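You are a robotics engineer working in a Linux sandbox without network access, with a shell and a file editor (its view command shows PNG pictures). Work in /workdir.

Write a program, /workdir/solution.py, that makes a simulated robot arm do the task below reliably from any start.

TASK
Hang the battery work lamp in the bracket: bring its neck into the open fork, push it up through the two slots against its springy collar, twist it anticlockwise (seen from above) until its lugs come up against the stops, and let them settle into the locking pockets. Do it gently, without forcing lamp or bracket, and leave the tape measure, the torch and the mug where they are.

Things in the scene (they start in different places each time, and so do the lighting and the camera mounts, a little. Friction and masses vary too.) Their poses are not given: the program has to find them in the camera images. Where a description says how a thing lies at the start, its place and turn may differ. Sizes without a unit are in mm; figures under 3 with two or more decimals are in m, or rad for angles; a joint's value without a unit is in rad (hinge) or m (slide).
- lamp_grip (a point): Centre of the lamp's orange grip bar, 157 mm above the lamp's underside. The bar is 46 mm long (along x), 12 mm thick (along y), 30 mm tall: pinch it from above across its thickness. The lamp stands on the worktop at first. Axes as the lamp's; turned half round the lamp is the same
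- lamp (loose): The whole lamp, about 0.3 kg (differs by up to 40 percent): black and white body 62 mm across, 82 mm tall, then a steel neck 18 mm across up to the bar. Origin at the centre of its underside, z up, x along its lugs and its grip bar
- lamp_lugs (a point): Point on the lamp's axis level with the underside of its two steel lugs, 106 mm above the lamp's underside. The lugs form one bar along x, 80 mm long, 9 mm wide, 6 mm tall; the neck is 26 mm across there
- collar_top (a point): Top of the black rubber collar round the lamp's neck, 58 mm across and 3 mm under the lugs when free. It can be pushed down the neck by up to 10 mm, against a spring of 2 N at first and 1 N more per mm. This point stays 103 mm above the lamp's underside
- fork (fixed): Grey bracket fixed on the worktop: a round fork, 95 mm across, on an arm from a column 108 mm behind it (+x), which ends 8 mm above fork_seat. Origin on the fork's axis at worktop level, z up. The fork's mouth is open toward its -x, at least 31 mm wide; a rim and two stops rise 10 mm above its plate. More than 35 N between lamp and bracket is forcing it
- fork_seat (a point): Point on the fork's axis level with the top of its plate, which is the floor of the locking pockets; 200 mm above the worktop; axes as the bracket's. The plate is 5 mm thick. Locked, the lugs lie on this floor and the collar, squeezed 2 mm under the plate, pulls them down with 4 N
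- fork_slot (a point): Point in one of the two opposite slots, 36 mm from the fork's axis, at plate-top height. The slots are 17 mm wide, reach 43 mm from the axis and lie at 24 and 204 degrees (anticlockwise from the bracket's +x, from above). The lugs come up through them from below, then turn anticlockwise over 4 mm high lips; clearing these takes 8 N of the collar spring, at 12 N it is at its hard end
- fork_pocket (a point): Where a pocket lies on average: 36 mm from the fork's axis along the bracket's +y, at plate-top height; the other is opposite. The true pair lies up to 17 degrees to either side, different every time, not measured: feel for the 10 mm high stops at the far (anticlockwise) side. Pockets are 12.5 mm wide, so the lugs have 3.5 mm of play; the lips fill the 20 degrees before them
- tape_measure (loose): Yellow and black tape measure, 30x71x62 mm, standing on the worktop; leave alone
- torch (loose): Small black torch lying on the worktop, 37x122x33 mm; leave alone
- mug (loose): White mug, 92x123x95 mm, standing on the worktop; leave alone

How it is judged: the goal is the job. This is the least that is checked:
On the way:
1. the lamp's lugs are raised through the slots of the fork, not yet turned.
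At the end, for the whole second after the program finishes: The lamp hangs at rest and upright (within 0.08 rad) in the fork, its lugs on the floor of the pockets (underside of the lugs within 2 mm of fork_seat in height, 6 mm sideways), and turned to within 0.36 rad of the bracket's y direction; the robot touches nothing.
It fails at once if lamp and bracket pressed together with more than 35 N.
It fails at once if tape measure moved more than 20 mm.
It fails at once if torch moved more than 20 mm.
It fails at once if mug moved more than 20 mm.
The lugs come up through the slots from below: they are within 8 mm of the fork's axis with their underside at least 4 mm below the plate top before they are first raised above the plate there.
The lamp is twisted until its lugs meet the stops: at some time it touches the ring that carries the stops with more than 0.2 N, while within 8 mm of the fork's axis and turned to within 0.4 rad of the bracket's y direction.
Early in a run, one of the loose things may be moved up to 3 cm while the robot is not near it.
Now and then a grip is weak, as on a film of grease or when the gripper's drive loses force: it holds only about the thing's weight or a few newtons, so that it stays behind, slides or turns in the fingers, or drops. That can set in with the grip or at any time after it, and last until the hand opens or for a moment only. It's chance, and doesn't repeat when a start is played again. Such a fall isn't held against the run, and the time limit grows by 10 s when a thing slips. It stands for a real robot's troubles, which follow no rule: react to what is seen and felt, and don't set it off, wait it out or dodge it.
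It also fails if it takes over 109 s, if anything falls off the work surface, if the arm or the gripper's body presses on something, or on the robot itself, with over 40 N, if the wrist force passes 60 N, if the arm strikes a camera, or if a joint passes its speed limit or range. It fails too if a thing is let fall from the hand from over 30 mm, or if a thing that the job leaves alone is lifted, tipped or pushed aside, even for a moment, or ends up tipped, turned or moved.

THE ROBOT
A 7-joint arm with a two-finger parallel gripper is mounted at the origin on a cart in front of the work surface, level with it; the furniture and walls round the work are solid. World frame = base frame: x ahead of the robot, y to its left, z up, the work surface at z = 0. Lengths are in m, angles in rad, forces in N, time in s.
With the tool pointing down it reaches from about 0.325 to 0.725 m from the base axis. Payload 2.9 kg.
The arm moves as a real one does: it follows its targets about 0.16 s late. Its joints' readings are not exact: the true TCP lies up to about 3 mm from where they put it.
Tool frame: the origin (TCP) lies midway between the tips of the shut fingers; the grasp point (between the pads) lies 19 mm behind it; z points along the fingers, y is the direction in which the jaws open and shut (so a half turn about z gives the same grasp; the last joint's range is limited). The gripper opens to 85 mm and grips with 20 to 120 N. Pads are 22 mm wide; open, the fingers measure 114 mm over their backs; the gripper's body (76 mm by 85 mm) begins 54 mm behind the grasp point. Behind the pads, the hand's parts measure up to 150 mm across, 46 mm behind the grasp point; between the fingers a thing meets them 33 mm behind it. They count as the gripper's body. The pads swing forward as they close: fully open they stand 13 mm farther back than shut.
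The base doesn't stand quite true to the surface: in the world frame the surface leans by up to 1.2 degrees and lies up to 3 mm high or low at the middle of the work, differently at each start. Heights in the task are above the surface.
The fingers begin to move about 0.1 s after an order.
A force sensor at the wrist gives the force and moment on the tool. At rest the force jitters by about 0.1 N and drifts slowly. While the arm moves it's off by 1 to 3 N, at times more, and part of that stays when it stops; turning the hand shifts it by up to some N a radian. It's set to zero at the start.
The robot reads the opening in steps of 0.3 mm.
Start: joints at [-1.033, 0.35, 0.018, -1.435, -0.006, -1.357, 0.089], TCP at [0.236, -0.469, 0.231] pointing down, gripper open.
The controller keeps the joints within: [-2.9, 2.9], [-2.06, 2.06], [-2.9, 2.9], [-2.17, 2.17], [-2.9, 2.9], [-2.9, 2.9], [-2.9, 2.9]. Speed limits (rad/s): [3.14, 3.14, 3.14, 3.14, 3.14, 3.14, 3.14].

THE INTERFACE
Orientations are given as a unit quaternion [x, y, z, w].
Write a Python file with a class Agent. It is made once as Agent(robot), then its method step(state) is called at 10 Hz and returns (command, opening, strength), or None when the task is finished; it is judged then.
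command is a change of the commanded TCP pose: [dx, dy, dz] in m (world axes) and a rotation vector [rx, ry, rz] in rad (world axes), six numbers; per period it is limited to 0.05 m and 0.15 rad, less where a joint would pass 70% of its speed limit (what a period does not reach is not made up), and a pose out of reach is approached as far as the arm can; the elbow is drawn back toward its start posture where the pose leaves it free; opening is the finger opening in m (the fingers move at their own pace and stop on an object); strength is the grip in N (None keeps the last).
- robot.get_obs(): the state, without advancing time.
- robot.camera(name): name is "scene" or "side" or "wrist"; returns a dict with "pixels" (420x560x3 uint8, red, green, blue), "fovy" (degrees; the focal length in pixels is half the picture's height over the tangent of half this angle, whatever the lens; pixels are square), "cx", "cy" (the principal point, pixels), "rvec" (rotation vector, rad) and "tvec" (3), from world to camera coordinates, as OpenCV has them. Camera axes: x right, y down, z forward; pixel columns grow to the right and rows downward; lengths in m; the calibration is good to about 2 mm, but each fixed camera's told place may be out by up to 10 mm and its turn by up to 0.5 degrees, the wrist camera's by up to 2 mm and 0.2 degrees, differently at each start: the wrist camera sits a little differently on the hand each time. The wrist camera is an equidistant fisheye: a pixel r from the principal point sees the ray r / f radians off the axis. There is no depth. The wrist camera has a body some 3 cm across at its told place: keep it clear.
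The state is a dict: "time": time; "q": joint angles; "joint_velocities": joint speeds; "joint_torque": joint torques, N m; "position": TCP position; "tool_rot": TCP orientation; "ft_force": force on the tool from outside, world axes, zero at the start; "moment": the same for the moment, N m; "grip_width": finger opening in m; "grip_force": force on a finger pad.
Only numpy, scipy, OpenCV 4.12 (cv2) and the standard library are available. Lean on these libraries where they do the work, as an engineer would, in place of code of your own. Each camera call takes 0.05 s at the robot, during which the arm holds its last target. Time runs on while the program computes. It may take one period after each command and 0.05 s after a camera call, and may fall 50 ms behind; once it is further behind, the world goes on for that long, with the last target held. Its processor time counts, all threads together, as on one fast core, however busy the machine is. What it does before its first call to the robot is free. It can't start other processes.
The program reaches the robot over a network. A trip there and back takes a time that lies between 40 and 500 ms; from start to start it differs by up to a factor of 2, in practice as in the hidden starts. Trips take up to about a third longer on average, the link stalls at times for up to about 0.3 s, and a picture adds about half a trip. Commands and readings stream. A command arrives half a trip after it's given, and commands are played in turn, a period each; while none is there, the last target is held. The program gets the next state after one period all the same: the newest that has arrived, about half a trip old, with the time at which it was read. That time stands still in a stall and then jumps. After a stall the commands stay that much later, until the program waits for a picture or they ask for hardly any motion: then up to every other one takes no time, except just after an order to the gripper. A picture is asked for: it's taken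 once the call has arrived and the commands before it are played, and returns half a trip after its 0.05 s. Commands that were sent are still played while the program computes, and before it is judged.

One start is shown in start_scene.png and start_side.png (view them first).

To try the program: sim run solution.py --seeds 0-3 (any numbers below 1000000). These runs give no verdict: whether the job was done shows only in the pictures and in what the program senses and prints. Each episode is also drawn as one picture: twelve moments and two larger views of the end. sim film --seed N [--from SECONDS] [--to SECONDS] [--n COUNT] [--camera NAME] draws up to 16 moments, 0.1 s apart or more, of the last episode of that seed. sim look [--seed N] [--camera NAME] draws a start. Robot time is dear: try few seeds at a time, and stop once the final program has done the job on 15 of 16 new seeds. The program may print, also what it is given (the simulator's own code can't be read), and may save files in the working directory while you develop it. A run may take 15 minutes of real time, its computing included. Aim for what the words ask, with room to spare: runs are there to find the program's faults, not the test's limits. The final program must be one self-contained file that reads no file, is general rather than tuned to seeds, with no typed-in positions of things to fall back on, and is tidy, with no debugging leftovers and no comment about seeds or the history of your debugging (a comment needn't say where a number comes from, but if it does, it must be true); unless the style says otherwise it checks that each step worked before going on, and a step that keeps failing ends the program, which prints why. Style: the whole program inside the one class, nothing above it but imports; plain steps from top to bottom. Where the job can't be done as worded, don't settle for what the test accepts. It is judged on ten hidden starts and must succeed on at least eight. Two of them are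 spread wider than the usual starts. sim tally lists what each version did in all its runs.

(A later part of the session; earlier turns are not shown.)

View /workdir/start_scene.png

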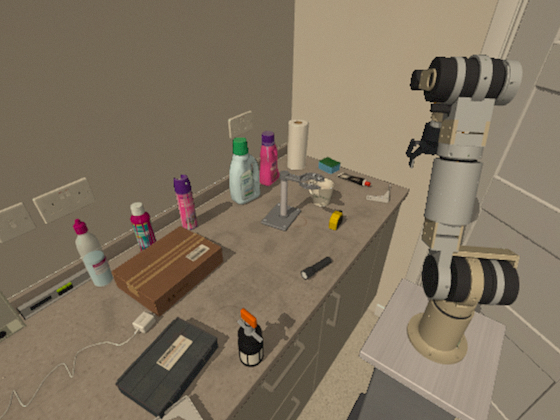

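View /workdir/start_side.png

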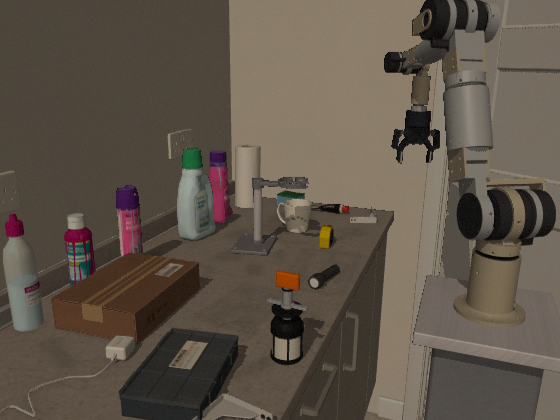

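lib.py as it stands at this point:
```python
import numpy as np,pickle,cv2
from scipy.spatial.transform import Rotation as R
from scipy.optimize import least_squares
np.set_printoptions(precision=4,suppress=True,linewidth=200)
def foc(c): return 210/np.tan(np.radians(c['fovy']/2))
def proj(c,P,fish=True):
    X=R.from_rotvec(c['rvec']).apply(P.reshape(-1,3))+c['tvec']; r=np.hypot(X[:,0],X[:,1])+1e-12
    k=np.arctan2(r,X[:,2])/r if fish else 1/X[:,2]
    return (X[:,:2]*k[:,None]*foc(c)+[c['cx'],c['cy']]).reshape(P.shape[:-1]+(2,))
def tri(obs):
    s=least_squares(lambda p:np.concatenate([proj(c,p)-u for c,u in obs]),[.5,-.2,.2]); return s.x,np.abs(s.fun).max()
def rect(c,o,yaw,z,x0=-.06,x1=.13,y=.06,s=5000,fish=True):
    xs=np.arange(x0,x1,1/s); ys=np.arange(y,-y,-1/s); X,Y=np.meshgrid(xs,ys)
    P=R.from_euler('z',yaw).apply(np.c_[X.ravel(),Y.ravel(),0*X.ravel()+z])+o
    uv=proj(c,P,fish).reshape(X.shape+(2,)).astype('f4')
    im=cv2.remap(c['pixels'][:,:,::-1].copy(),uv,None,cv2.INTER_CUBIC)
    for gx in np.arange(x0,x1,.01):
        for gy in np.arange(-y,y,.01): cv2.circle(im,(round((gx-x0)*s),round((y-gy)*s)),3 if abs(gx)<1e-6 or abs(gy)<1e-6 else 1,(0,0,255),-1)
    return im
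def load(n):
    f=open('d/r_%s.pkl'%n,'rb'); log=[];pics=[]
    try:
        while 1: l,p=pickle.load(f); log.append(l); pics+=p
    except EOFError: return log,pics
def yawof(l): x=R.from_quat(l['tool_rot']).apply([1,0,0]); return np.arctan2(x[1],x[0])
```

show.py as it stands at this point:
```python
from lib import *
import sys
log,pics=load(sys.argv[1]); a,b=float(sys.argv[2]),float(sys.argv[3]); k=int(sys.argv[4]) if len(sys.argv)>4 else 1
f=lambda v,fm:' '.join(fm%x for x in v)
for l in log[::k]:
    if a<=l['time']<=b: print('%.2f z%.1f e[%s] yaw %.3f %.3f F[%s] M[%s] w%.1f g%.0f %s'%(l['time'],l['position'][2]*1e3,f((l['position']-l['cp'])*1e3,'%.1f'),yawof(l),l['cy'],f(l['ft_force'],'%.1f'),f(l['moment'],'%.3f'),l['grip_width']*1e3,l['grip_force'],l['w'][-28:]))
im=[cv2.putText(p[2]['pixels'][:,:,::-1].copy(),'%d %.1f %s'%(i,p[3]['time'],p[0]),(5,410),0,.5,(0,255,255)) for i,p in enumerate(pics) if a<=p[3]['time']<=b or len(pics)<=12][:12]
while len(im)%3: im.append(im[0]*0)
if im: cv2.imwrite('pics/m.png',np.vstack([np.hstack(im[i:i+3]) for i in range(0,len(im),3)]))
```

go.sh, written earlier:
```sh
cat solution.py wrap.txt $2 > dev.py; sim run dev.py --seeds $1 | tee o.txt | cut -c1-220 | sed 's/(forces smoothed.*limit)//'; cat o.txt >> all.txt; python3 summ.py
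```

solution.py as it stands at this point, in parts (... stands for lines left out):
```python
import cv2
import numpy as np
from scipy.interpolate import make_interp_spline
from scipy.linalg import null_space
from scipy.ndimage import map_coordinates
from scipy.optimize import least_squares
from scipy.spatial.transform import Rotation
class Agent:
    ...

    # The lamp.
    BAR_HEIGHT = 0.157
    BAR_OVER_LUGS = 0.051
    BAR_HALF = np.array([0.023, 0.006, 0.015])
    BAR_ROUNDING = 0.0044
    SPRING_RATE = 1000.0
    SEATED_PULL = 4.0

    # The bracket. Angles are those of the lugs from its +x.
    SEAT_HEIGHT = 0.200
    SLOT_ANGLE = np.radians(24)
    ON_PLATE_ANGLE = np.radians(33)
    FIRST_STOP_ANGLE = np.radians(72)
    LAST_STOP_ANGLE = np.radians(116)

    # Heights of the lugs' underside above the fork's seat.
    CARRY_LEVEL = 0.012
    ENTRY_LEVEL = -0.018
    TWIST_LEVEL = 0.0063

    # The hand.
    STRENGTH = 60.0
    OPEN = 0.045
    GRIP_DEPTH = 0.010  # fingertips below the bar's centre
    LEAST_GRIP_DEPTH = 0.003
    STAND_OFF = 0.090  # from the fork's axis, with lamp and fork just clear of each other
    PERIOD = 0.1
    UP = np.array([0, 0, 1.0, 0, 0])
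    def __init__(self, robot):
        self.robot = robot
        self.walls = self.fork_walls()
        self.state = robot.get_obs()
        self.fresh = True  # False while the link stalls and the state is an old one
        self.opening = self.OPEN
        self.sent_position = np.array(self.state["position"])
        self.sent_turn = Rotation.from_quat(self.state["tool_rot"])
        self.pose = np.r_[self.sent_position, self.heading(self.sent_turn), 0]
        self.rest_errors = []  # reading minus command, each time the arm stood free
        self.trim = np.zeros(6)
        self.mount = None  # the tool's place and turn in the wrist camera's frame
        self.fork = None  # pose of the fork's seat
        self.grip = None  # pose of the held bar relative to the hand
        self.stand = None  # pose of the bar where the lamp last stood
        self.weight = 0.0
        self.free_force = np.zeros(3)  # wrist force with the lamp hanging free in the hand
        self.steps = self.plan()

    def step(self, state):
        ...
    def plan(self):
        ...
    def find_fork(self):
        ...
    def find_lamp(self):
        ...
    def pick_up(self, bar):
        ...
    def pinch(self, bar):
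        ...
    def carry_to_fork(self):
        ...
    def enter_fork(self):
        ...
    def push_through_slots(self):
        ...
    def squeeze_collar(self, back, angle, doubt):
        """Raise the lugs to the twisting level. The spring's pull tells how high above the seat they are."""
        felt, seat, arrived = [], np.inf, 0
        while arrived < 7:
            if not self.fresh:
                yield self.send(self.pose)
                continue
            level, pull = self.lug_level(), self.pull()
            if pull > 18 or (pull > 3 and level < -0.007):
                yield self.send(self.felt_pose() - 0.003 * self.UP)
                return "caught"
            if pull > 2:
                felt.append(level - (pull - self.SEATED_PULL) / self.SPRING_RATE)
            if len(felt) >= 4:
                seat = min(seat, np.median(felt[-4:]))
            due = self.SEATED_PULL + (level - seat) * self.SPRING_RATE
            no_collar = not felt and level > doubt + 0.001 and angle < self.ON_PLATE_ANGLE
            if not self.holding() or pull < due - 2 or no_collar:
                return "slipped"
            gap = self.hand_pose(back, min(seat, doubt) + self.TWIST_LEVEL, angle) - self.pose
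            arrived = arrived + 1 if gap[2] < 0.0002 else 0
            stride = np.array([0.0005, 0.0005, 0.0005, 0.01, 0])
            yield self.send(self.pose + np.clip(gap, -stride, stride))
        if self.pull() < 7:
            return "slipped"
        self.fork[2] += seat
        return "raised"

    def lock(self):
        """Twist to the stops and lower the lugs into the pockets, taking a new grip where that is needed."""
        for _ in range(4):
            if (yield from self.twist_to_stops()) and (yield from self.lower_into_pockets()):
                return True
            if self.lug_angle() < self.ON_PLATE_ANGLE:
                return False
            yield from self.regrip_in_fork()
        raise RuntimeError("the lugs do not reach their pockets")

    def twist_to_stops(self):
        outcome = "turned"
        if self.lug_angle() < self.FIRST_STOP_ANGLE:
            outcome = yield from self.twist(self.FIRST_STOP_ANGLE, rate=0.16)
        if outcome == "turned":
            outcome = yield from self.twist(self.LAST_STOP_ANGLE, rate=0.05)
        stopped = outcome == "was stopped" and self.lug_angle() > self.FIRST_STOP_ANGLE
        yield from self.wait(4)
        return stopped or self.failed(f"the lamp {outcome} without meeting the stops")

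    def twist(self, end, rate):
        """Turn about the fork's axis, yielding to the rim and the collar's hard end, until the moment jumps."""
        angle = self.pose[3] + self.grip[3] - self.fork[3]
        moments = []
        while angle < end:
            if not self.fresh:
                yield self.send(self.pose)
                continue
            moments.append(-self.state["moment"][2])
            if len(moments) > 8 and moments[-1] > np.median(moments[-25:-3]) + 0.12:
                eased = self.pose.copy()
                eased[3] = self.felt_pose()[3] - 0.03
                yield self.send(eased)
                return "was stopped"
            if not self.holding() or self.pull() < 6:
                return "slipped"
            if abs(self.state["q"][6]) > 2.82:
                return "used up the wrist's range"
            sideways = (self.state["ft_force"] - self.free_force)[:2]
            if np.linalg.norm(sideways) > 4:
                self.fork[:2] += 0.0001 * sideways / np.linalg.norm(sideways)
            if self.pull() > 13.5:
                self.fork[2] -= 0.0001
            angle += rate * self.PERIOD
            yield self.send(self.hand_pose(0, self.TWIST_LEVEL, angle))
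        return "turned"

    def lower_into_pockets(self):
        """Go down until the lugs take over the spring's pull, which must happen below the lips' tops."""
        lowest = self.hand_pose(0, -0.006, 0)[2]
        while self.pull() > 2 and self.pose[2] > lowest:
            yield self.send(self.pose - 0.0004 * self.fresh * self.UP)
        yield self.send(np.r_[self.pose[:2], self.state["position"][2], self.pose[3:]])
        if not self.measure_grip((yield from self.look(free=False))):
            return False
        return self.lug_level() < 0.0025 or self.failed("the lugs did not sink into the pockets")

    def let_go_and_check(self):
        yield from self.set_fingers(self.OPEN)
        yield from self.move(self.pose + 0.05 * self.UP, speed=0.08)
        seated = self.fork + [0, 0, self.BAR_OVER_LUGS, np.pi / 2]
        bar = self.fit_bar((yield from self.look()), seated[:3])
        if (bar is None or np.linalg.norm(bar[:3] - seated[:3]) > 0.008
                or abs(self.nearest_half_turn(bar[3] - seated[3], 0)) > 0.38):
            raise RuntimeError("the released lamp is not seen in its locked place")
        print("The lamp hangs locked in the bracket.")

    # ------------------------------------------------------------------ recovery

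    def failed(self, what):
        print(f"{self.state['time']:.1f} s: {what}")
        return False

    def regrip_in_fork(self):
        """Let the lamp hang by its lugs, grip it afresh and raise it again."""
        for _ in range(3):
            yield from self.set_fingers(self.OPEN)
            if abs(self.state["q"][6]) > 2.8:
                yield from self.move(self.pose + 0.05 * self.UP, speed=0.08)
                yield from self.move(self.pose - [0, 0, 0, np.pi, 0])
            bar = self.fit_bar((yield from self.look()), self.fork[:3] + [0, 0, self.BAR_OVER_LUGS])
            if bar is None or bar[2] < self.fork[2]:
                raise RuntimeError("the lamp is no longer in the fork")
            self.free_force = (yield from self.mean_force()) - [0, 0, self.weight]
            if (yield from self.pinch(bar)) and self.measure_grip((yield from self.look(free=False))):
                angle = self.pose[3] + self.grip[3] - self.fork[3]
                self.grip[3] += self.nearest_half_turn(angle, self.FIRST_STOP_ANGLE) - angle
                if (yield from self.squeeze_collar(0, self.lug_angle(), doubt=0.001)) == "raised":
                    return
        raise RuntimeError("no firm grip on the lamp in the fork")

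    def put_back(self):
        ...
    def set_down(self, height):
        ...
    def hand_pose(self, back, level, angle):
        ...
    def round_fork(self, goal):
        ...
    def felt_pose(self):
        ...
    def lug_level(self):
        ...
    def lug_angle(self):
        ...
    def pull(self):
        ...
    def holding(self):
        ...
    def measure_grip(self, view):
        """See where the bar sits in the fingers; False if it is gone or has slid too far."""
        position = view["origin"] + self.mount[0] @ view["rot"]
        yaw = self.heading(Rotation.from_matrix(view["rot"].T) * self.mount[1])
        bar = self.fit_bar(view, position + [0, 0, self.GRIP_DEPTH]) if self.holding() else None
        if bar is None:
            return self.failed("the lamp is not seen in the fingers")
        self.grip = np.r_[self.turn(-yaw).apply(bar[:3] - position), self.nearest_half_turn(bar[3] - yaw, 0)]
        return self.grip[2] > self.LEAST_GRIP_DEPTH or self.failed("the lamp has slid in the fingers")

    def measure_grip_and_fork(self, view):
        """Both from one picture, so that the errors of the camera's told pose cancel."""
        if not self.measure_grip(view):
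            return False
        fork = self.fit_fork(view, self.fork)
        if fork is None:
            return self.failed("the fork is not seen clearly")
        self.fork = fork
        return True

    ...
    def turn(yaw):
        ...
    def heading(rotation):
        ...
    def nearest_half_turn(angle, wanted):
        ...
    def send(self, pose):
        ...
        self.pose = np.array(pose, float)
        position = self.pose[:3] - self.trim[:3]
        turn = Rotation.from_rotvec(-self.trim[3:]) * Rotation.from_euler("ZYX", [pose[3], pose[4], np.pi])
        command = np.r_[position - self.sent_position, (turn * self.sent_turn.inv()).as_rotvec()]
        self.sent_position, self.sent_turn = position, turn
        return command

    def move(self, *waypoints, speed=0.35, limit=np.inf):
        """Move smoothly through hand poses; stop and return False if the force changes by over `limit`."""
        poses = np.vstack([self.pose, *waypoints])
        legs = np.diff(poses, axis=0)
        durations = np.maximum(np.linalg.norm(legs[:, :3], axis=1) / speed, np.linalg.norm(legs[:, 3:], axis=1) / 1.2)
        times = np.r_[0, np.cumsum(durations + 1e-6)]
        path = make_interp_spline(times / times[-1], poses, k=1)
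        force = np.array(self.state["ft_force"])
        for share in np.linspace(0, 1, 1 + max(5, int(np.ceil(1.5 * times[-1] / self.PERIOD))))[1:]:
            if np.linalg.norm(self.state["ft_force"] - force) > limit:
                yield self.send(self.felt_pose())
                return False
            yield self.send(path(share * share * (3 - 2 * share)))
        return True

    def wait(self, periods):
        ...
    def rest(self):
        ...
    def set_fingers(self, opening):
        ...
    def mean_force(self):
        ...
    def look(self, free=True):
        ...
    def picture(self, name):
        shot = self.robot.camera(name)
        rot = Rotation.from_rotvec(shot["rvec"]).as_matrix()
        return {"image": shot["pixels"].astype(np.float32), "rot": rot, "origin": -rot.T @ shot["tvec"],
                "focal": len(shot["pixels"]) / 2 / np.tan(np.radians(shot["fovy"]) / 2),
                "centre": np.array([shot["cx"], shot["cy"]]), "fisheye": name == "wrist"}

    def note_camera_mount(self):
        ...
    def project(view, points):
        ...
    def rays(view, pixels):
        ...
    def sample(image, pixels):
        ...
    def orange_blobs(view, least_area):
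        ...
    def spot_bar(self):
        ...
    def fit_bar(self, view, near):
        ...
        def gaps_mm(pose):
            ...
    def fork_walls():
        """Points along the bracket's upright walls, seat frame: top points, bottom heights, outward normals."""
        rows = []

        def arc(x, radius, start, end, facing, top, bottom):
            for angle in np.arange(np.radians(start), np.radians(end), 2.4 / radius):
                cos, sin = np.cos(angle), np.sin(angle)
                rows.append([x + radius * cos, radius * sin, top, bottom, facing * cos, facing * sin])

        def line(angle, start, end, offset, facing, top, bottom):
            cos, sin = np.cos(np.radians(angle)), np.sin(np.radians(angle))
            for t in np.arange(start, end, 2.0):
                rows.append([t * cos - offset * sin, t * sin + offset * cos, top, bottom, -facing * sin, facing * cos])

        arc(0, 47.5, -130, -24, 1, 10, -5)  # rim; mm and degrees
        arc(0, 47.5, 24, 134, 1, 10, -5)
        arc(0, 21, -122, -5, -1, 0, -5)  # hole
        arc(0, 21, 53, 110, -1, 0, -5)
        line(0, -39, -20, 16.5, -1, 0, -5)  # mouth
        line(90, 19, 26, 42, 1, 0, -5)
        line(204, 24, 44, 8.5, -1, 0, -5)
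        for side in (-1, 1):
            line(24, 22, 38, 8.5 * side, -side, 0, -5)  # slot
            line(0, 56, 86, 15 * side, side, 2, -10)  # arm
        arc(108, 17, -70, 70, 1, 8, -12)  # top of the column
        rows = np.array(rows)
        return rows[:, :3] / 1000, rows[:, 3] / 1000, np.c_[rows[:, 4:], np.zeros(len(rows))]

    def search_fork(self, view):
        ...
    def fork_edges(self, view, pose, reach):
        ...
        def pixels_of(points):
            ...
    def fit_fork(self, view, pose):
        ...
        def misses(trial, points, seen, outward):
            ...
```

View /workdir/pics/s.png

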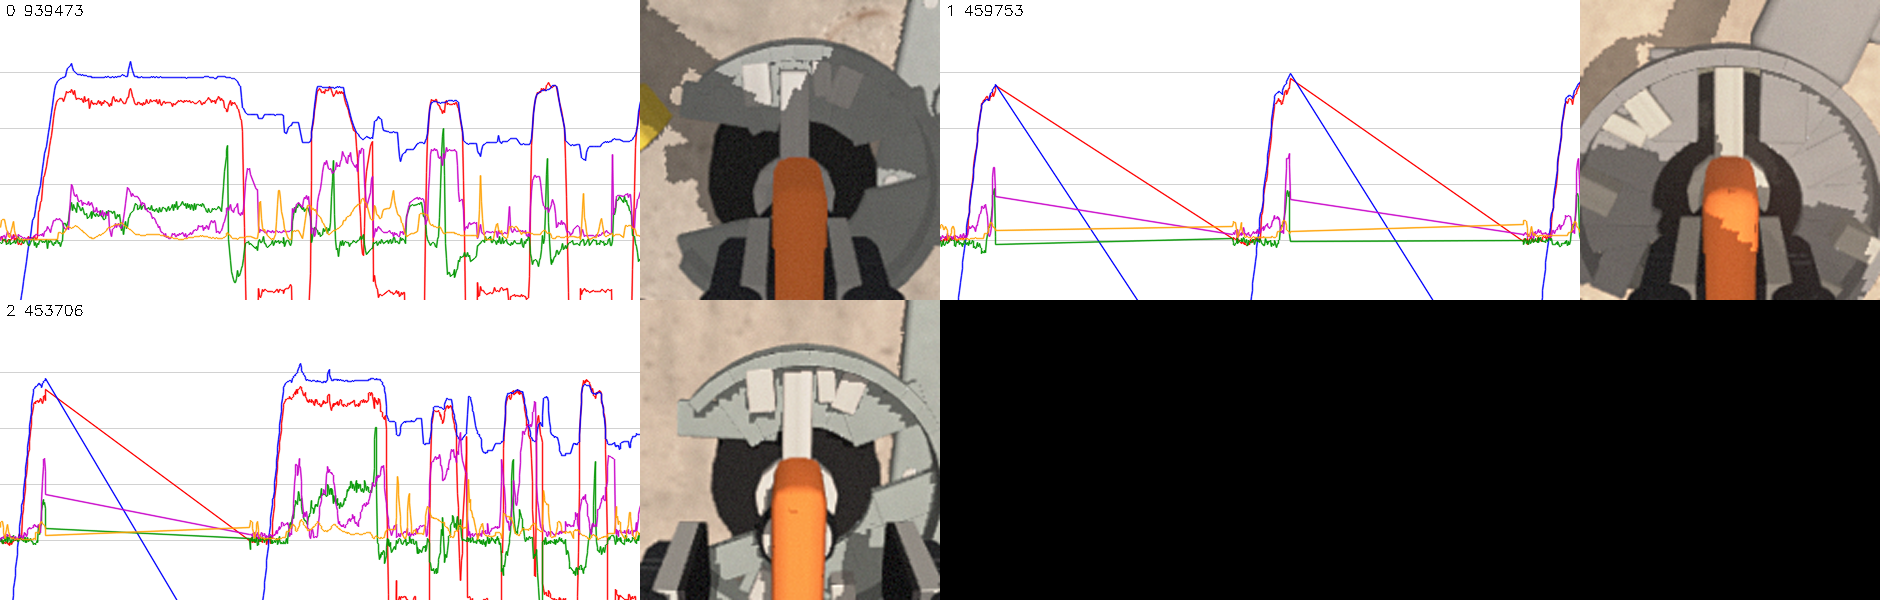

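```bash
cd /workdir; cat >> lib.py <<'E'
class Fake:
    def get_obs(s): return dict(position=np.zeros(3),tool_rot=[1,0,0,0],time=0)
    def camera(s,n): return s.c
def agent():
    import solution; return solution.Agent(Fake())
def view(a,p): a.robot.c=p[2]; return a.picture(p[1])
E
cat > a9.py <<'E'
from lib import *
a=agent(); tops,bot,nor=a.walls
seg=np.r_[0,np.cumsum(np.linalg.norm(np.diff(tops,axis=0),axis=1)>.003)]
names='rim- rim+ hole- hole+ jaw tip low slot- arm- slot+ arm+ cap'.split()
data=[]
for n in ('939473','459753','453706'):
    log,pics=load(n); F=log[-1]['fork']
    for p in pics[:22]:
        if p[1]=='wrist' and any(k in p[0] for k in ('fork','push','lock')):
            v=view(a,p); f=a.fit_fork(v,F)
            if f is None: print(n,p[0],None); continue
            e=a.fork_edges(v,f,2); idx=np.array([np.linalg.norm(tops[:,:2]-q[:2],axis=1).argmin() for q in e[0]]); data.append((v,f,e,idx))
            b=a.fit_bar(v,p[3]['position']) if 'find' not in p[0] else None
            print(n,p[0][:25],f,len(idx),None if b is None else a.turn(-yawof(p[3])).apply(b[:3]-f[:3])*1e3)
def res(x):
    out=[x[:12]*.5,x[12:36]*.5,x[:2]*100,x[12:14]*100]
    for i,(v,f,(P,seen,o),idx) in enumerate(data):
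        p=f+x[36+4*i:40+4*i]*[1e-3,1e-3,1e-3,1e-2]; Q=P+nor[idx]*x[seg[idx]][:,None]/1e3; isb=P[:,2]<tops[idx,2]
        Q[:,2]+=x[12+seg[idx]+12*isb]/1e3
        out.append(((a.project(v,a.turn(p[3]).apply(Q)+p[:3])-seen)*o).sum(1))
    return np.concatenate(out)
x0=np.zeros(36+4*len(data)); s=least_squares(res,x0,loss='soft_l1',f_scale=.3,max_nfev=25)
print(np.median(abs(res(x0))),np.median(abs(s.fun)))
for i,n in enumerate(names): print(n,s.x[[i,12+i,24+i]].round(2))
print(s.x[36:].reshape(-1,4).round(2)[:14])
E
python3 a9.py; python3 show.py 939473 44.5 49.2
```

```text
939473 find_fork/look/rest/wait [ 0.5415 -0.2228  0.1972  0.22  ] 167 None
939473 carry_to_fork/look/rest/w [ 0.5432 -0.2263  0.1996  0.2189] 96 [-90.5982  44.6802  60.729 ]
939473 enter_fork/look/rest/wait [ 0.5432 -0.2264  0.1995  0.2187] 84 [-82.2519  36.4792  32.7455]
939473 push_through_slots/look/r [ 0.5427 -0.2256  0.1993  0.2077] 116 [ 1.05   -0.1328 33.0142]
939473 lock/lower_into_pockets/l [ 0.546  -0.2251  0.1984  0.2231] 67 [ 0.7322  3.1115 55.7914]
939473 lock/regrip_in_fork/look/ [ 0.5458 -0.2251  0.1984  0.2209] 79 [ 3.15    2.5842 53.9262]
939473 lock/regrip_in_fork/look/ [ 0.546  -0.2251  0.1983  0.2217] 69 [ 3.0352  2.341  53.9476]
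939473 lock/lower_into_pockets/l [ 0.546  -0.2251  0.1982  0.2222] 69 [-0.5223  2.6402 54.2993]
939473 lock/regrip_in_fork/look/ [ 0.5458 -0.2252  0.1982  0.2218] 78 [ 0.1662  3.3392 53.934 ]
939473 lock/regrip_in_fork/look/ [ 0.546  -0.2251  0.1982  0.2227] 70 [-0.0567  2.7844 53.979 ]
939473 lock/lower_into_pockets/l [ 0.5459 -0.2252  0.1983  0.2224] 68 [ 0.7577  2.8903 53.8882]
939473 lock/regrip_in_fork/look/ [ 0.5459 -0.2251  0.1983  0.2213] 78 [ 0.6706  2.8337 53.9671]
939473 lock/regrip_in_fork/look/ [ 0.546  -0.2251  0.1982  0.2214] 74 [ 0.5904  2.7104 53.9239]
939473 lock/lower_into_pockets/l [ 0.546  -0.2251  0.1982  0.2213] 68 [ 0.8712  2.7141 53.8895]
939473 lock/regrip_in_fork/look/ [ 0.5459 -0.2252  0.1982  0.2221] 78 [ 0.8716  2.5431 54.1283]
939473 lock/regrip_in_fork/look/ [ 0.5459 -0.2252  0.1981  0.2223] 74 [ 0.6577  1.8069 54.1618]
459753 find_fork/look/rest/wait [ 0.5384 -0.0037  0.199  -0.1516] 172 None
459753 carry_to_fork/look/rest/w [ 0.5373 -0.0057  0.1975 -0.1288] 90 [-90.1709  43.1157  64.0632]
459753 enter_fork/look/rest/wait [ 0.5374 -0.006   0.1977 -0.1251] 85 [-82.5211  36.3843  32.5242]
459753 push_through_slots/look/r [ 0.5374 -0.0054  0.1976 -0.1363] 113 [-0.004  -0.35   33.0292]
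459753 carry_to_fork/look/rest/w [ 0.5375 -0.0057  0.1977 -0.1295] 89 [-91.3456  41.2827  63.2993]
459753 enter_fork/look/rest/wait [ 0.5375 -0.006   0.1978 -0.1264] 85 [-82.176   36.675   33.0562]
459753 push_through_slots/look/r [ 0.5375 -0.0054  0.1974 -0.1355] 115 [-0.1092 -0.537  33.1473]
453706 find_fork/look/rest/wait [ 0.4753 -0.1223  0.197   0.065 ] 152 None
453706 carry_to_fork/look/rest/w [ 0.476  -0.1255  0.1967  0.0663] 94 [-88.724   43.759   59.4577]
453706 enter_fork/look/rest/wait [ 0.4758 -0.1256  0.1966  0.0652] 87 [-82.1822  36.7903  32.6627]
453706 push_through_slots/look/r [ 0.4758 -0.1247  0.1967  0.0591] 96 [-0.2942 -0.6108 32.8802]
453706 carry_to_fork/look/rest/w [ 0.4759 -0.1255  0.1969  0.0648] 88 [-89.4629  41.0852  62.6075]
453706 enter_fork/look/rest/wait [ 0.4759 -0.1257  0.1966  0.0639] 87 [-82.2758  36.8427  32.9728]
453706 push_through_slots/look/r [ 0.4758 -0.1248  0.1968  0.0591] 93 [-0.3812 -0.673  32.336 ]
453706 lock/lower_into_pockets/l [ 0.479  -0.1251  0.1962  0.0689] 101 [ 1.5652  3.0037 54.3313]
453706 lock/regrip_in_fork/look/ [ 0.4792 -0.1251  0.1957  0.067 ] 105 [ 3.9653  3.9796 53.9242]
453706 lock/regrip_in_fork/look/ [ 0.4789 -0.1252  0.1958  0.0695] 96 [ 3.6784  2.913  53.1638]
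453706 lock/lower_into_pockets/l [ 0.479  -0.1251  0.196   0.0686] 101 [ 1.082   2.9281 53.54  ]
453706 lock/regrip_in_fork/look/ [ 0.4792 -0.1252  0.1956  0.0705] 107 [ 1.6568  3.6121 53.8083]
0.25000000000000605 0.1820485956639835
rim- [ 0.   -0.    0.38]
rim+ [0.  0.  1.3]
hole- [-0.88 -0.31  0.2 ]
hole+ [-1.    2.22  0.8 ]
jaw [-0.17  0.08  0.13]
tip [-0.28  0.5   0.  ]
low [-0.23 -1.55  0.58]
slot- [-0.22  0.    1.27]
arm- [-0.18 -1.19  0.  ]
slot+ [0.2  0.22 2.74]
arm+ [-0.51 -0.28  0.02]
cap [-0.04  0.93 -0.22]
[[-0.32  0.25  0.77 -0.39]
 [-0.16 -0.05  0.05 -0.4 ]
 [-0.11 -0.07 -0.05 -0.46]
 [ 0.02  0.03 -0.2   0.4 ]
 [-0.24  0.08  0.45 -0.73]
 [-0.17  0.07  0.29 -0.58]
 [-0.27  0.1   0.53 -0.62]
 [-0.21  0.15  0.63 -0.66]
 [-0.19  0.11  0.48 -0.59]
 [-0.28  0.07  0.59 -0.61]
 [-0.26  0.11  0.64 -0.66]
 [-0.26  0.09  0.44 -0.61]
 [-0.31  0.08  0.62 -0.49]
 [-0.27  0.1   0.69 -0.57]]
44.57 z245.7 e[0.2 0.0 -0.0] yaw 1.926 1.951 F[-0.1 0.5 -13.7] M[0.353 -0.132 -0.100] w11.0 g59 lock/twist_to_stops/twist
44.67 z245.7 e[0.1 0.0 -0.0] yaw 1.931 1.956 F[0.1 0.5 -13.4] M[0.388 -0.141 -0.102] w11.0 g59 lock/twist_to_stops/twist
44.77 z245.7 e[0.1 0.0 -0.0] yaw 1.937 1.961 F[-0.2 0.5 -13.6] M[0.374 -0.139 -0.114] w11.0 g59 lock/twist_to_stops/twist
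44.88 z245.7 e[0.1 0.0 -0.1] yaw 1.942 1.966 F[0.0 0.4 -13.5] M[0.355 -0.167 -0.108] w11.0 g59 lock/twist_to_stops/twist
44.98 z245.7 e[0.1 0.0 -0.1] yaw 1.947 1.971 F[0.2 0.4 -13.6] M[0.364 -0.157 -0.114] w11.0 g59 lock/twist_to_stops/twist
45.08 z245.7 e[0.1 -0.0 -0.1] yaw 1.952 1.976 F[0.1 0.1 -13.3] M[0.345 -0.147 -0.109] w11.0 g59 lock/twist_to_stops/twist
45.17 z245.7 e[0.1 0.1 -0.1] yaw 1.956 1.981 F[-0.3 -0.4 -13.6] M[0.235 -0.053 -0.109] w11.0 g59 lock/twist_to_stops/twist
45.27 z245.8 e[0.1 0.1 0.0] yaw 1.961 1.986 F[-0.4 -0.1 -13.7] M[0.239 -0.036 -0.112] w11.0 g59 lock/twist_to_stops/twist
45.38 z245.8 e[0.1 0.1 0.0] yaw 1.967 1.991 F[-0.3 -0.2 -13.9] M[0.233 -0.066 -0.118] w11.0 g59 lock/twist_to_stops/twist
45.48 z245.8 e[0.1 0.1 0.0] yaw 1.972 1.996 F[-0.4 -0.2 -13.8] M[0.236 -0.098 -0.117] w11.0 g59 lock/twist_to_stops/twist
45.57 z245.8 e[0.1 0.0 0.0] yaw 1.976 2.001 F[-0.3 -0.4 -13.6] M[0.247 -0.114 -0.108] w11.0 g59 lock/twist_to_stops/twist
45.67 z245.8 e[0.1 0.1 0.0] yaw 1.981 2.006 F[-0.3 -0.1 -13.7] M[0.252 -0.106 -0.101] w11.0 g59 lock/twist_to_stops/twist
45.77 z245.8 e[0.0 0.1 0.0] yaw 1.986 2.011 F[-0.2 0.1 -13.6] M[0.247 -0.114 -0.144] w11.0 g59 lock/twist_to_stops/twist
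45.87 z245.8 e[0.1 0.1 0.1] yaw 1.991 2.016 F[0.1 0.3 -13.5] M[0.303 -0.125 -0.192] w11.0 g59 lock/twist_to_stops/twist
45.97 z245.8 e[0.2 0.1 0.0] yaw 1.995 1.965 F[0.1 0.5 -13.1] M[0.349 -0.094 -0.243] w11.0 g59 lock/twist_to_stops/twist
46.08 z245.7 e[0.3 0.2 -0.0] yaw 2.001 1.965 F[0.3 1.0 -12.9] M[0.433 -0.147 -0.300] w11.0 g59 lock/twist_to_stops/wait
46.17 z245.8 e[0.4 0.2 -0.0] yaw 2.005 1.965 F[0.4 1.3 -12.8] M[0.506 -0.158 -0.318] w11.0 g59 lock/twist_to_stops/wait
46.27 z245.8 e[0.5 0.2 -0.0] yaw 2.010 1.965 F[0.6 1.3 -12.7] M[0.522 -0.200 -0.339] w11.0 g59 lock/twist_to_stops/wait
46.37 z245.8 e[0.4 0.2 -0.0] yaw 2.000 1.965 F[0.5 1.1 -13.2] M[0.424 -0.236 -0.003] w11.0 g59 lock/twist_to_stops/wait
46.47 z245.7 e[0.3 0.1 0.4] yaw 1.992 1.965 F[1.2 1.0 -13.5] M[0.409 -0.316 0.074] w11.0 g59 lock/lower_into_pockets
46.57 z245.7 e[0.2 0.0 0.7] yaw 1.980 1.965 F[0.9 0.7 -13.2] M[0.404 -0.347 0.113] w11.0 g59 lock/lower_into_pockets
46.67 z245.7 e[0.1 -0.0 1.1] yaw 1.973 1.965 F[0.8 0.8 -13.4] M[0.401 -0.343 0.127] w11.0 g59 lock/lower_into_pockets
46.77 z245.7 e[0.1 -0.0 1.5] yaw 1.970 1.965 F[0.8 0.6 -13.3] M[0.384 -0.332 0.139] w11.0 g59 lock/lower_into_pockets
46.87 z245.7 e[0.1 -0.0 1.9] yaw 1.969 1.965 F[1.1 0.6 -13.4] M[0.390 -0.372 0.150] w11.0 g59 lock/lower_into_pockets
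46.97 z245.6 e[0.1 -0.0 2.2] yaw 1.968 1.965 F[1.2 0.5 -13.3] M[0.363 -0.411 0.153] w11.0 g59 lock/lower_into_pockets
47.07 z245.5 e[0.1 -0.0 2.6] yaw 1.967 1.965 F[1.3 0.4 -13.2] M[0.343 -0.461 0.137] w11.0 g59 lock/lower_into_pockets
47.17 z245.4 e[0.0 -0.0 2.8] yaw 1.966 1.965 F[1.6 0.4 -13.0] M[0.345 -0.494 0.110] w11.0 g59 lock/lower_into_pockets
47.27 z245.3 e[0.1 -0.1 3.1] yaw 1.966 1.965 F[0.5 0.9 -12.9] M[0.430 -0.246 0.131] w11.0 g59 lock/lower_into_pockets
47.38 z245.2 e[0.2 -0.1 3.4] yaw 1.965 1.965 F[-0.1 1.2 -12.6] M[0.481 -0.120 0.127] w11.0 g59 lock/lower_into_pockets
47.48 z245.1 e[0.2 -0.1 3.7] yaw 1.965 1.965 F[-0.2 1.2 -12.3] M[0.477 -0.096 0.115] w11.0 g59 lock/lower_into_pockets
47.57 z244.3 e[0.2 -0.1 3.3] yaw 1.965 1.965 F[0.0 1.3 -12.2] M[0.482 -0.102 0.103] w11.0 g59 lock/lower_into_pockets
47.67 z243.6 e[0.2 -0.1 3.1] yaw 1.965 1.965 F[0.0 1.1 -11.3] M[0.486 -0.104 0.092] w11.0 g59 lock/lower_into_pockets
47.77 z243.5 e[0.2 -0.1 3.3] yaw 1.965 1.965 F[-0.7 1.7 -7.5] M[0.601 0.023 0.065] w11.0 g60 lock/lower_into_pockets
47.87 z243.4 e[0.2 -0.1 0.0] yaw 1.965 1.965 F[-1.0 2.5 -4.5] M[0.711 0.114 0.034] w11.0 g60 lock/lower_into_pockets
47.98 z243.2 e[0.2 -0.0 -0.1] yaw 1.965 1.965 F[-1.7 3.5 -0.8] M[0.823 0.271 0.012] w11.0 g61 _into_pockets/look/rest/wait
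48.07 z243.2 e[0.2 0.1 -0.2] yaw 1.963 1.965 F[-2.3 3.9 2.5] M[0.829 0.389 0.010] w11.0 g61 _into_pockets/look/rest/wait
48.17 z243.1 e[0.2 0.1 -0.3] yaw 1.962 1.965 F[-2.9 4.2 4.4] M[0.863 0.444 0.010] w11.0 g62 _into_pockets/look/rest/wait
48.27 z243.1 e[0.3 0.1 -0.3] yaw 1.962 1.965 F[-2.8 4.1 4.4] M[0.849 0.438 0.006] w11.0 g62 _into_pockets/look/rest/wait
48.38 z243.1 e[0.3 0.1 -0.3] yaw 1.962 1.965 F[-2.8 4.2 4.5] M[0.861 0.440 0.015] w11.0 g62 _into_pockets/look/rest/wait
48.48 z243.1 e[0.2 0.1 -0.3] yaw 1.963 1.965 F[-2.2 4.0 4.2] M[0.801 0.319 0.012] w11.0 g62 lower_into_pockets/look/wait
48.95 z243.1 e[0.1 0.1 -0.3] yaw 1.966 1.965 F[0.1 3.1 3.4] M[0.586 -0.190 0.032] w11.0 g61 rip_in_fork/set_fingers/wait
49.06 z243.1 e[0.1 0.1 -0.3] yaw 1.966 1.965 F[-0.0 3.0 3.2] M[0.583 -0.212 0.022] w11.0 g61 rip_in_fork/set_fingers/wait
49.16 z243.1 e[0.1 0.1 -0.3] yaw 1.966 1.965 F[0.1 3.0 2.8] M[0.580 -0.219 0.039] w11.0 g61 rip_in_fork/set_fingers/wait
```

```bash
cd /workdir; cat > ed.py <<'E'
import re
s=open('solution.py').read()
def rep(a,b):
    global s
    assert s.count(a)==1,(a,s.count(a)); s=s.replace(a,b)
def between(a,b,new):
    global s
    i=s.index(a); j=s.index(b,i); s=s[:i]+new+s[j:]
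def save(): open('solution.py','w').write(s)
E
python3 - <<'E'
from ed import *
between('    def lock(self):','    def let_go_and_check','''    def lock(self):
        """Twist to the stops and lower the lugs into the pockets, taking a new grip where that is needed."""
        for _ in range(5):
            outcome = yield from self.twist_to_stops()
            if outcome == "met the stops":
                outcome = yield from self.lower_into_pockets()
            if outcome == "settled":
                return True
            self.failed(f"the lamp {outcome}")
            if outcome == "met the lips":
                self.fork[2] += 0.0007
            elif self.lug_angle() < self.ON_PLATE_ANGLE:
                return False
            elif outcome != "landed on the lips" or not (yield from self.raise_again()):
                yield from self.regrip_in_fork()
            angle = max(self.lug_angle() - 0.12, self.ON_PLATE_ANGLE)
            yield from self.move(self.hand_pose(0, self.TWIST_LEVEL, angle))
        raise RuntimeError("the lugs do not reach their pockets")

    def twist_to_stops(self):
        """Turn briskly while no stop can be near, centre the lamp anew, and go on slowly."""
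        outcome = yield from self.twist(self.FIRST_STOP_ANGLE - 0.12, rate=0.16, jump=0.2)
        if outcome == "turned" and not (yield from self.centre_in_fork()):
            return "slipped"
        if outcome == "turned":
            outcome = yield from self.twist(self.LAST_STOP_ANGLE, rate=0.06, jump=0.14)
        if outcome == "blocked":
            return "met the stops" if self.lug_angle() > self.FIRST_STOP_ANGLE else "met the lips"
        return outcome

    def twist(self, end, rate, jump):
        """Turn about the fork's axis until the moment exceeds the collar's friction by `jump`."""
        angle = self.pose[3] + self.grip[3] - self.fork[3]
        moments = []
        while angle < end:
            if not self.fresh:
                yield self.send(self.pose)
                continue
            moments.append(-self.state["moment"][2])
            friction = np.median(moments[10:-3][-15:]) if len(moments) > 14 else self.MOST_FRICTION
            if moments[-1] > friction + jump:
                yield self.send(np.r_[self.pose[:3], self.felt_pose()[3] - 0.015, 0])
                return "blocked"
            if not self.holding() or self.pull() < 6:
                return "slipped"
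            if abs(self.state["q"][6]) > 2.84:
                return "used up the wrist's range"
            sideways = (self.state["ft_force"] - self.free_force)[:2]
            if np.linalg.norm(sideways) > 8:  # a lug rubs on the rim
                self.fork[:2] += 0.0001 * sideways / np.linalg.norm(sideways)
            if self.pull() > 13.5:  # the collar is at its hard end
                self.fork[2] -= 0.0001
            angle += rate * self.PERIOD
            yield self.creep(self.hand_pose(0, self.TWIST_LEVEL, angle))
        return "turned"

    def centre_in_fork(self):
        """Measure lamp and fork again. If the fork seems to have moved as the hand turned, the camera
        sits off its told place by an amount that follows from that; correct it."""
        view = yield from self.look(free=False)
        fork = self.fit_fork(view, self.fork)
        if fork is not None:
            first_fork, first_yaw = self.sighting
            yaw = self.felt_pose()[3]
            if abs(yaw - first_yaw) > 0.5:
                swing = (self.turn(yaw).as_matrix() - self.turn(first_yaw).as_matrix())[:2, :2]
                error = self.turn(yaw).apply([*np.linalg.solve(swing, (fork - first_fork)[:2]), 0])
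                self.camera_error += view["rot"] @ error
                view["origin"] -= error
                fork[:3] -= error
                self.sighting = fork, yaw
            self.fork[:2] = fork[:2]
        return self.measure_grip(view)

    def lower_into_pockets(self):
        """Go down until the lugs take over the spring's pull, which must happen well below the lips' tops."""
        lowest = self.hand_pose(0, -0.006, 0)[2]
        while self.pull() > 1.5 and self.lug_level() > 0.0003 and self.pose[2] > lowest:
            yield self.send(self.pose - 0.0004 * self.fresh * self.UP)
        yield self.send(np.r_[self.pose[:2], self.state["position"][2], self.pose[3:]])
        if not self.measure_grip((yield from self.look(free=False))):
            return "slipped"
        return "settled" if self.lug_level() < 0.002 else "landed on the lips"

''')
rep('''            gap = self.hand_pose(back, min(seat, doubt) + self.TWIST_LEVEL, angle) - self.pose
            arrived = arrived + 1 if gap[2] < 0.0002 else 0
            stride = np.array([0.0005, 0.0005, 0.0005, 0.01, 0])
            yield self.send(self.pose + np.clip(gap, -stride, stride))
''','''            goal = self.hand_pose(back, min(seat, doubt) + self.TWIST_LEVEL, angle)
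            arrived = arrived + 1 if goal[2] - self.pose[2] < 0.0002 else 0
            yield self.creep(goal)
''')
rep('''    def move(self,''','''    def creep(self, goal):
        """One small step toward the goal, for moves in contact."""
        stride = np.array([0.0003, 0.0003, 0.0005, 0.02, 0])
        return self.send(self.pose + np.clip(goal - self.pose, -stride, stride))

    def move(self,''')
rep('''                if (yield from self.squeeze_collar(0, self.lug_angle(), doubt=0.001)) == "raised":
''','''                if (yield from self.raise_again()):
''')
rep('''                angle = self.pose[3] + self.grip[3] - self.fork[3]
                self.grip[3] += self.nearest_half_turn(angle, self.FIRST_STOP_ANGLE) - angle
''','')
rep('''                yield from self.move(self.pose - [0, 0, 0, np.pi, 0])
''','''                yield from self.move(self.pose - [0, 0, 0, np.pi, 0])
                self.half_turn = np.pi
''')
rep('''        self.grip = np.r_[self.turn(-yaw).apply(bar[:3] - position), self.nearest_half_turn(bar[3] - yaw, 0)]
''','''        offset = self.turn(-yaw).apply(bar[:3] - position)
        self.grip = np.r_[offset, self.nearest_half_turn(bar[3] - yaw, self.half_turn)]
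''')
rep('''    def regrip_in_fork(self):''','''    def raise_again(self):
        return (yield from self.squeeze_collar(0, self.lug_angle(), doubt=0.001)) == "raised"

    def regrip_in_fork(self):''')
rep('''        self.fork = fork
        return True''','''        self.fork = fork
        self.sighting = fork.copy(), self.felt_pose()[3]
        return True''')
rep('''        self.grip = None  # pose of the held bar relative to the hand
''','''        self.sighting = None  # the fork's pose as last seen, and the hand's yaw then
        self.grip = None  # pose of the held bar relative to the hand
        self.half_turn = 0.0  # how far the hand was turned back round the lamp to free the wrist
''')
rep('''        self.fork = None  #''','''        self.camera_error = np.zeros(3)  # of the wrist camera's told place, in its own frame
        self.fork = None  #''')
rep('''        return {"image": shot["pixels"].astype(np.float32), "rot": rot, "origin": -rot.T @ shot["tvec"],''','''        origin = -rot.T @ (shot["tvec"] + (self.camera_error if name == "wrist" else 0))
        return {"image": shot["pixels"].astype(np.float32), "rot": rot, "origin": origin,''')
rep('''    SEATED_PULL = 4.0
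''','''    SEATED_PULL = 4.0
    MOST_FRICTION = 0.25  # moment of the squeezed collar rubbing on the fork
''')
rep('TWIST_LEVEL = 0.0063','TWIST_LEVEL = 0.0061')
rep('arc(0, 21, -122','arc(0, 21.8, -122');rep('arc(0, 21, 53','arc(0, 21.8, 53');rep('16.5, -1','16.7, -1');rep('26, 42, 1','26, 41.7, 1');rep('44, 8.5, -1','44, 8.7, -1');rep('15 * side','14.7 * side')
save()
E
bash go.sh 1-6
```

View /workdir/pics/s.png

```text
seed 1: ran (48.71 s, 0.11 s of it while the program computed)
  peaks : {'wrist_N': 15.23, 'joint_speed': 0.42}
  printed:
    LOG d/r_459753.pkl
      3.8 fork [ 0.5384 -0.0037  0.1989 -0.15  ] 174 grip None
      6.7 bar [ 0.6074  0.2184  0.1505 -1.0094]
      8.9 bar [ 0.6088  0.2192  0.1519 -1.0154]
      17.9 fork [ 0.5373 -0.0057  0.1976 -0.13  ] 104 grip [0.0007 0.0005 0.0117 0.0006]
      19.6 fork [ 0.5374 -0.006   0.1978 -0.1293] 104 grip [0.0005 0.0005 0.0115 0.0001]
      22.8 fork [ 0.5374 -0.0055  0.1976 -0.1335] 125 grip [0.0007 0.0004 0.0114 0.0043]
      34.1 fork [ 0.5378 -0.0068  0.1969 -0.1258] 115 grip [0.0007 0.0004 0.0114 0.0043]
      47.2 bar [ 0.5414 -0.0035  0.2492 -1.7107]
    The lamp hangs locked in the bracket.
seed 2: ran (51.14 s, 0.08 s of it while the program computed)
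  peaks : {'wrist_N': 15.69, 'joint_speed': 0.21}
  printed:
    LOG d/r_453706.pkl
      3.5 fork [ 0.475  -0.1223  0.197   0.0654] 154 grip None
      6.3 bar [0.5666 0.1785 0.1557 0.317 ]
      8.0 bar [0.5665 0.1768 0.1566 0.324 ]
      17.3 fork [ 0.4758 -0.1256  0.1969  0.0648] 107 grip [ 0.001  -0.001   0.0114  0.0026]
      18.9 fork [ 0.4757 -0.1257  0.1966  0.0649] 107 grip [ 0.001  -0.001   0.0114  0.0007]
      22.1 fork [ 0.4757 -0.1248  0.1969  0.0612] 95 grip [ 0.0012 -0.001   0.0116 -0.002 ]
      33.2 fork [ 0.4775 -0.1253  0.1963  0.0658] 117 grip [ 0.0012 -0.001   0.0116 -0.002 ]
      49.7 bar [ 0.4759 -0.1207  0.2482  1.7735]
    The lamp hangs locked in the bracket.
seed 3: ran (50.03 s, 0.12 s of it while the program computed)
  peaks : {'wrist_N': 13.9, 'joint_speed': 0.43}
  printed:
    LOG d/r_771568.pkl
      3.5 fork None 0 grip None
      5.5 fork [ 0.6134 -0.0577  0.1989 -0.2844] 154 grip None
      8.9 bar [0.4978 0.2457 0.1556 2.2875]
      10.9 bar [0.4976 0.2463 0.1543 2.2828]
      19.4 fork [ 0.6124 -0.0592  0.1973 -0.2867] 79 grip [ 0.0006 -0.0001  0.0106  0.0049]
      21.1 fork [ 0.6128 -0.0594  0.1972 -0.2836] 66 grip [ 0.0006 -0.0001  0.0105  0.0067]
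      24.3 fork [ 0.6123 -0.0588  0.1969 -0.288 ] 70 grip [ 0.0006 -0.0001  0.0103  0.0073]
      35.7 fork [ 0.6133 -0.0591  0.1985 -0.2981] 54 grip [ 0.0006 -0.0001  0.0103  0.0073]
      48.6 bar [ 0.6113 -0.0561  0.2488  1.2336]
    The lamp hangs locked in the bracket.
seed 4: ran (46.42 s, 0.09 s of it while the program computed)
  peaks : {'wrist_N': 14.96, 'joint_speed': 0.33}
  printed:
    LOG d/r_979446.pkl
      3.8 fork [ 0.5529 -0.0674  0.2004  0.0699] 138 grip None
      6.4 bar [0.5442 0.1838 0.151  0.3546]
      8.0 bar [0.5437 0.1815 0.1534 0.3539]
      16.6 fork [ 0.5532 -0.0689  0.1995  0.0797] 99 grip [ 0.0015 -0.0004  0.0116  0.0043]
      18.2 fork [ 0.5533 -0.0693  0.1993  0.0816] 91 grip [ 0.0015 -0.0003  0.0117  0.004 ]
      21.4 fork [ 0.553  -0.0688  0.1986  0.072 ] 108 grip [ 0.0015 -0.0003  0.0114  0.0033]
      32.5 fork [ 0.5537 -0.0688  0.1981  0.0739] 121 grip [ 0.0015 -0.0003  0.0114  0.0033]
      45.0 bar [ 0.5536 -0.0665  0.2492 -1.5556]
    The lamp hangs locked in the bracket.
seed 5: ran (89.58 s, 0.09 s of it while the program computed)
  peaks : {'wrist_N': 8.96, 'joint_speed': 0.35}
  printed:
    LOG d/r_723513.pkl
      3.2 fork None 0 grip None
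      4.9 fork None 0 grip None
      7.2 fork None 0 grip None
      10.0 fork [0.5245 0.348  0.1864 1.9538] 31 grip None
      12.1 bar [0.543  0.1202 0.153  0.9633]
      14.5 bar [0.5437 0.1197 0.1566 0.9726]
    18.8 s: the lamp has slid in the fingers
    19.6 s: the lamp has slid in the fingers
      25.3 bar [0.544  0.12   0.1515 0.9622]
      27.7 bar [ 0.5448  0.1192  0.1569 -2.1605]
      35.9 fork None 0 grip [-0.0003 -0.0014  0.0099  0.0108]
    35.9 s: the fork is not seen clearly
      46.9 bar [ 0.5425  0.1175  0.153  -0.767 ]
      50.8 bar [ 0.5421  0.1186  0.157  -0.7751]
      58.0 fork None 0 grip [-0.0014 -0.0014  0.0101  0.0024]
    58.0 s: the fork is not seen clearly
      69.5 bar [ 0.5439  0.1168  0.152  -0.7524]
      73.4 bar [ 0.5437  0.1176  0.1564 -0.77  ]
      80.5 fork None 0 grip [-0.0015 -0.0013  0.0105  0.0004]
    80.5 s: the fork is not seen clearly
    Giving up: the lamp is not hung after four attempts.
seed 6: ran (50.24 s, 0.07 s of it while the program computed)
  peaks : {'wrist_N': 13.79, 'joint_speed': 0.44}
  printed:
    LOG d/r_883402.pkl
      3.5 fork [ 0.4909 -0.1021  0.2043  0.3368] 154 grip None
      6.5 bar [ 0.5458  0.1106  0.1569 -0.6341]
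      8.3 bar [ 0.5448  0.1106  0.1577 -0.638 ]
      17.6 fork [ 0.4922 -0.1048  0.2028  0.3406] 107 grip [ 0.0009 -0.0012  0.0119  0.0076]
      19.4 fork [ 0.4922 -0.105   0.2027  0.3415] 105 grip [ 0.001  -0.0011  0.0119  0.0055]
      22.6 fork [ 0.4917 -0.1042  0.2025  0.3358] 117 grip [ 0.0009 -0.0011  0.0116  0.0053]
      33.9 fork [ 0.4929 -0.1038  0.2017  0.3423] 110 grip [ 0.0009 -0.0011  0.0116  0.0053]
      48.8 bar [ 0.4913 -0.1019  0.2541 -1.1577]
    The lamp hangs locked in the bracket.
seed 1 drawn, picture: /workdir/pics/film_13_1.png
seed 2 drawn, picture: /workdir/pics/film_13_2.png
seed 3 drawn, picture: /workdir/pics/film_13_3.png
seed 4 drawn, picture: /workdir/pics/film_13_4.png
seed 5 drawn, picture: /workdir/pics/film_13_5.png
seed 6 drawn, picture: /workdir/pics/film_13_6.png
6 run
1 459753 maxpull 11.2 maxMz 0.64 angle 90.7 q7 -1.37
2 453706 maxpull 11.1 maxMz 0.42 angle 99.8 q7 -1.97
3 771568 maxpull 11.5 maxMz 0.39 angle 89.5 q7 -1.25
4 979446 maxpull 11.2 maxMz 0.34 angle 88.1 q7 -1.63
6 883402 maxpull 10.8 maxMz 0.40 angle 95.7 q7 -2.12
```

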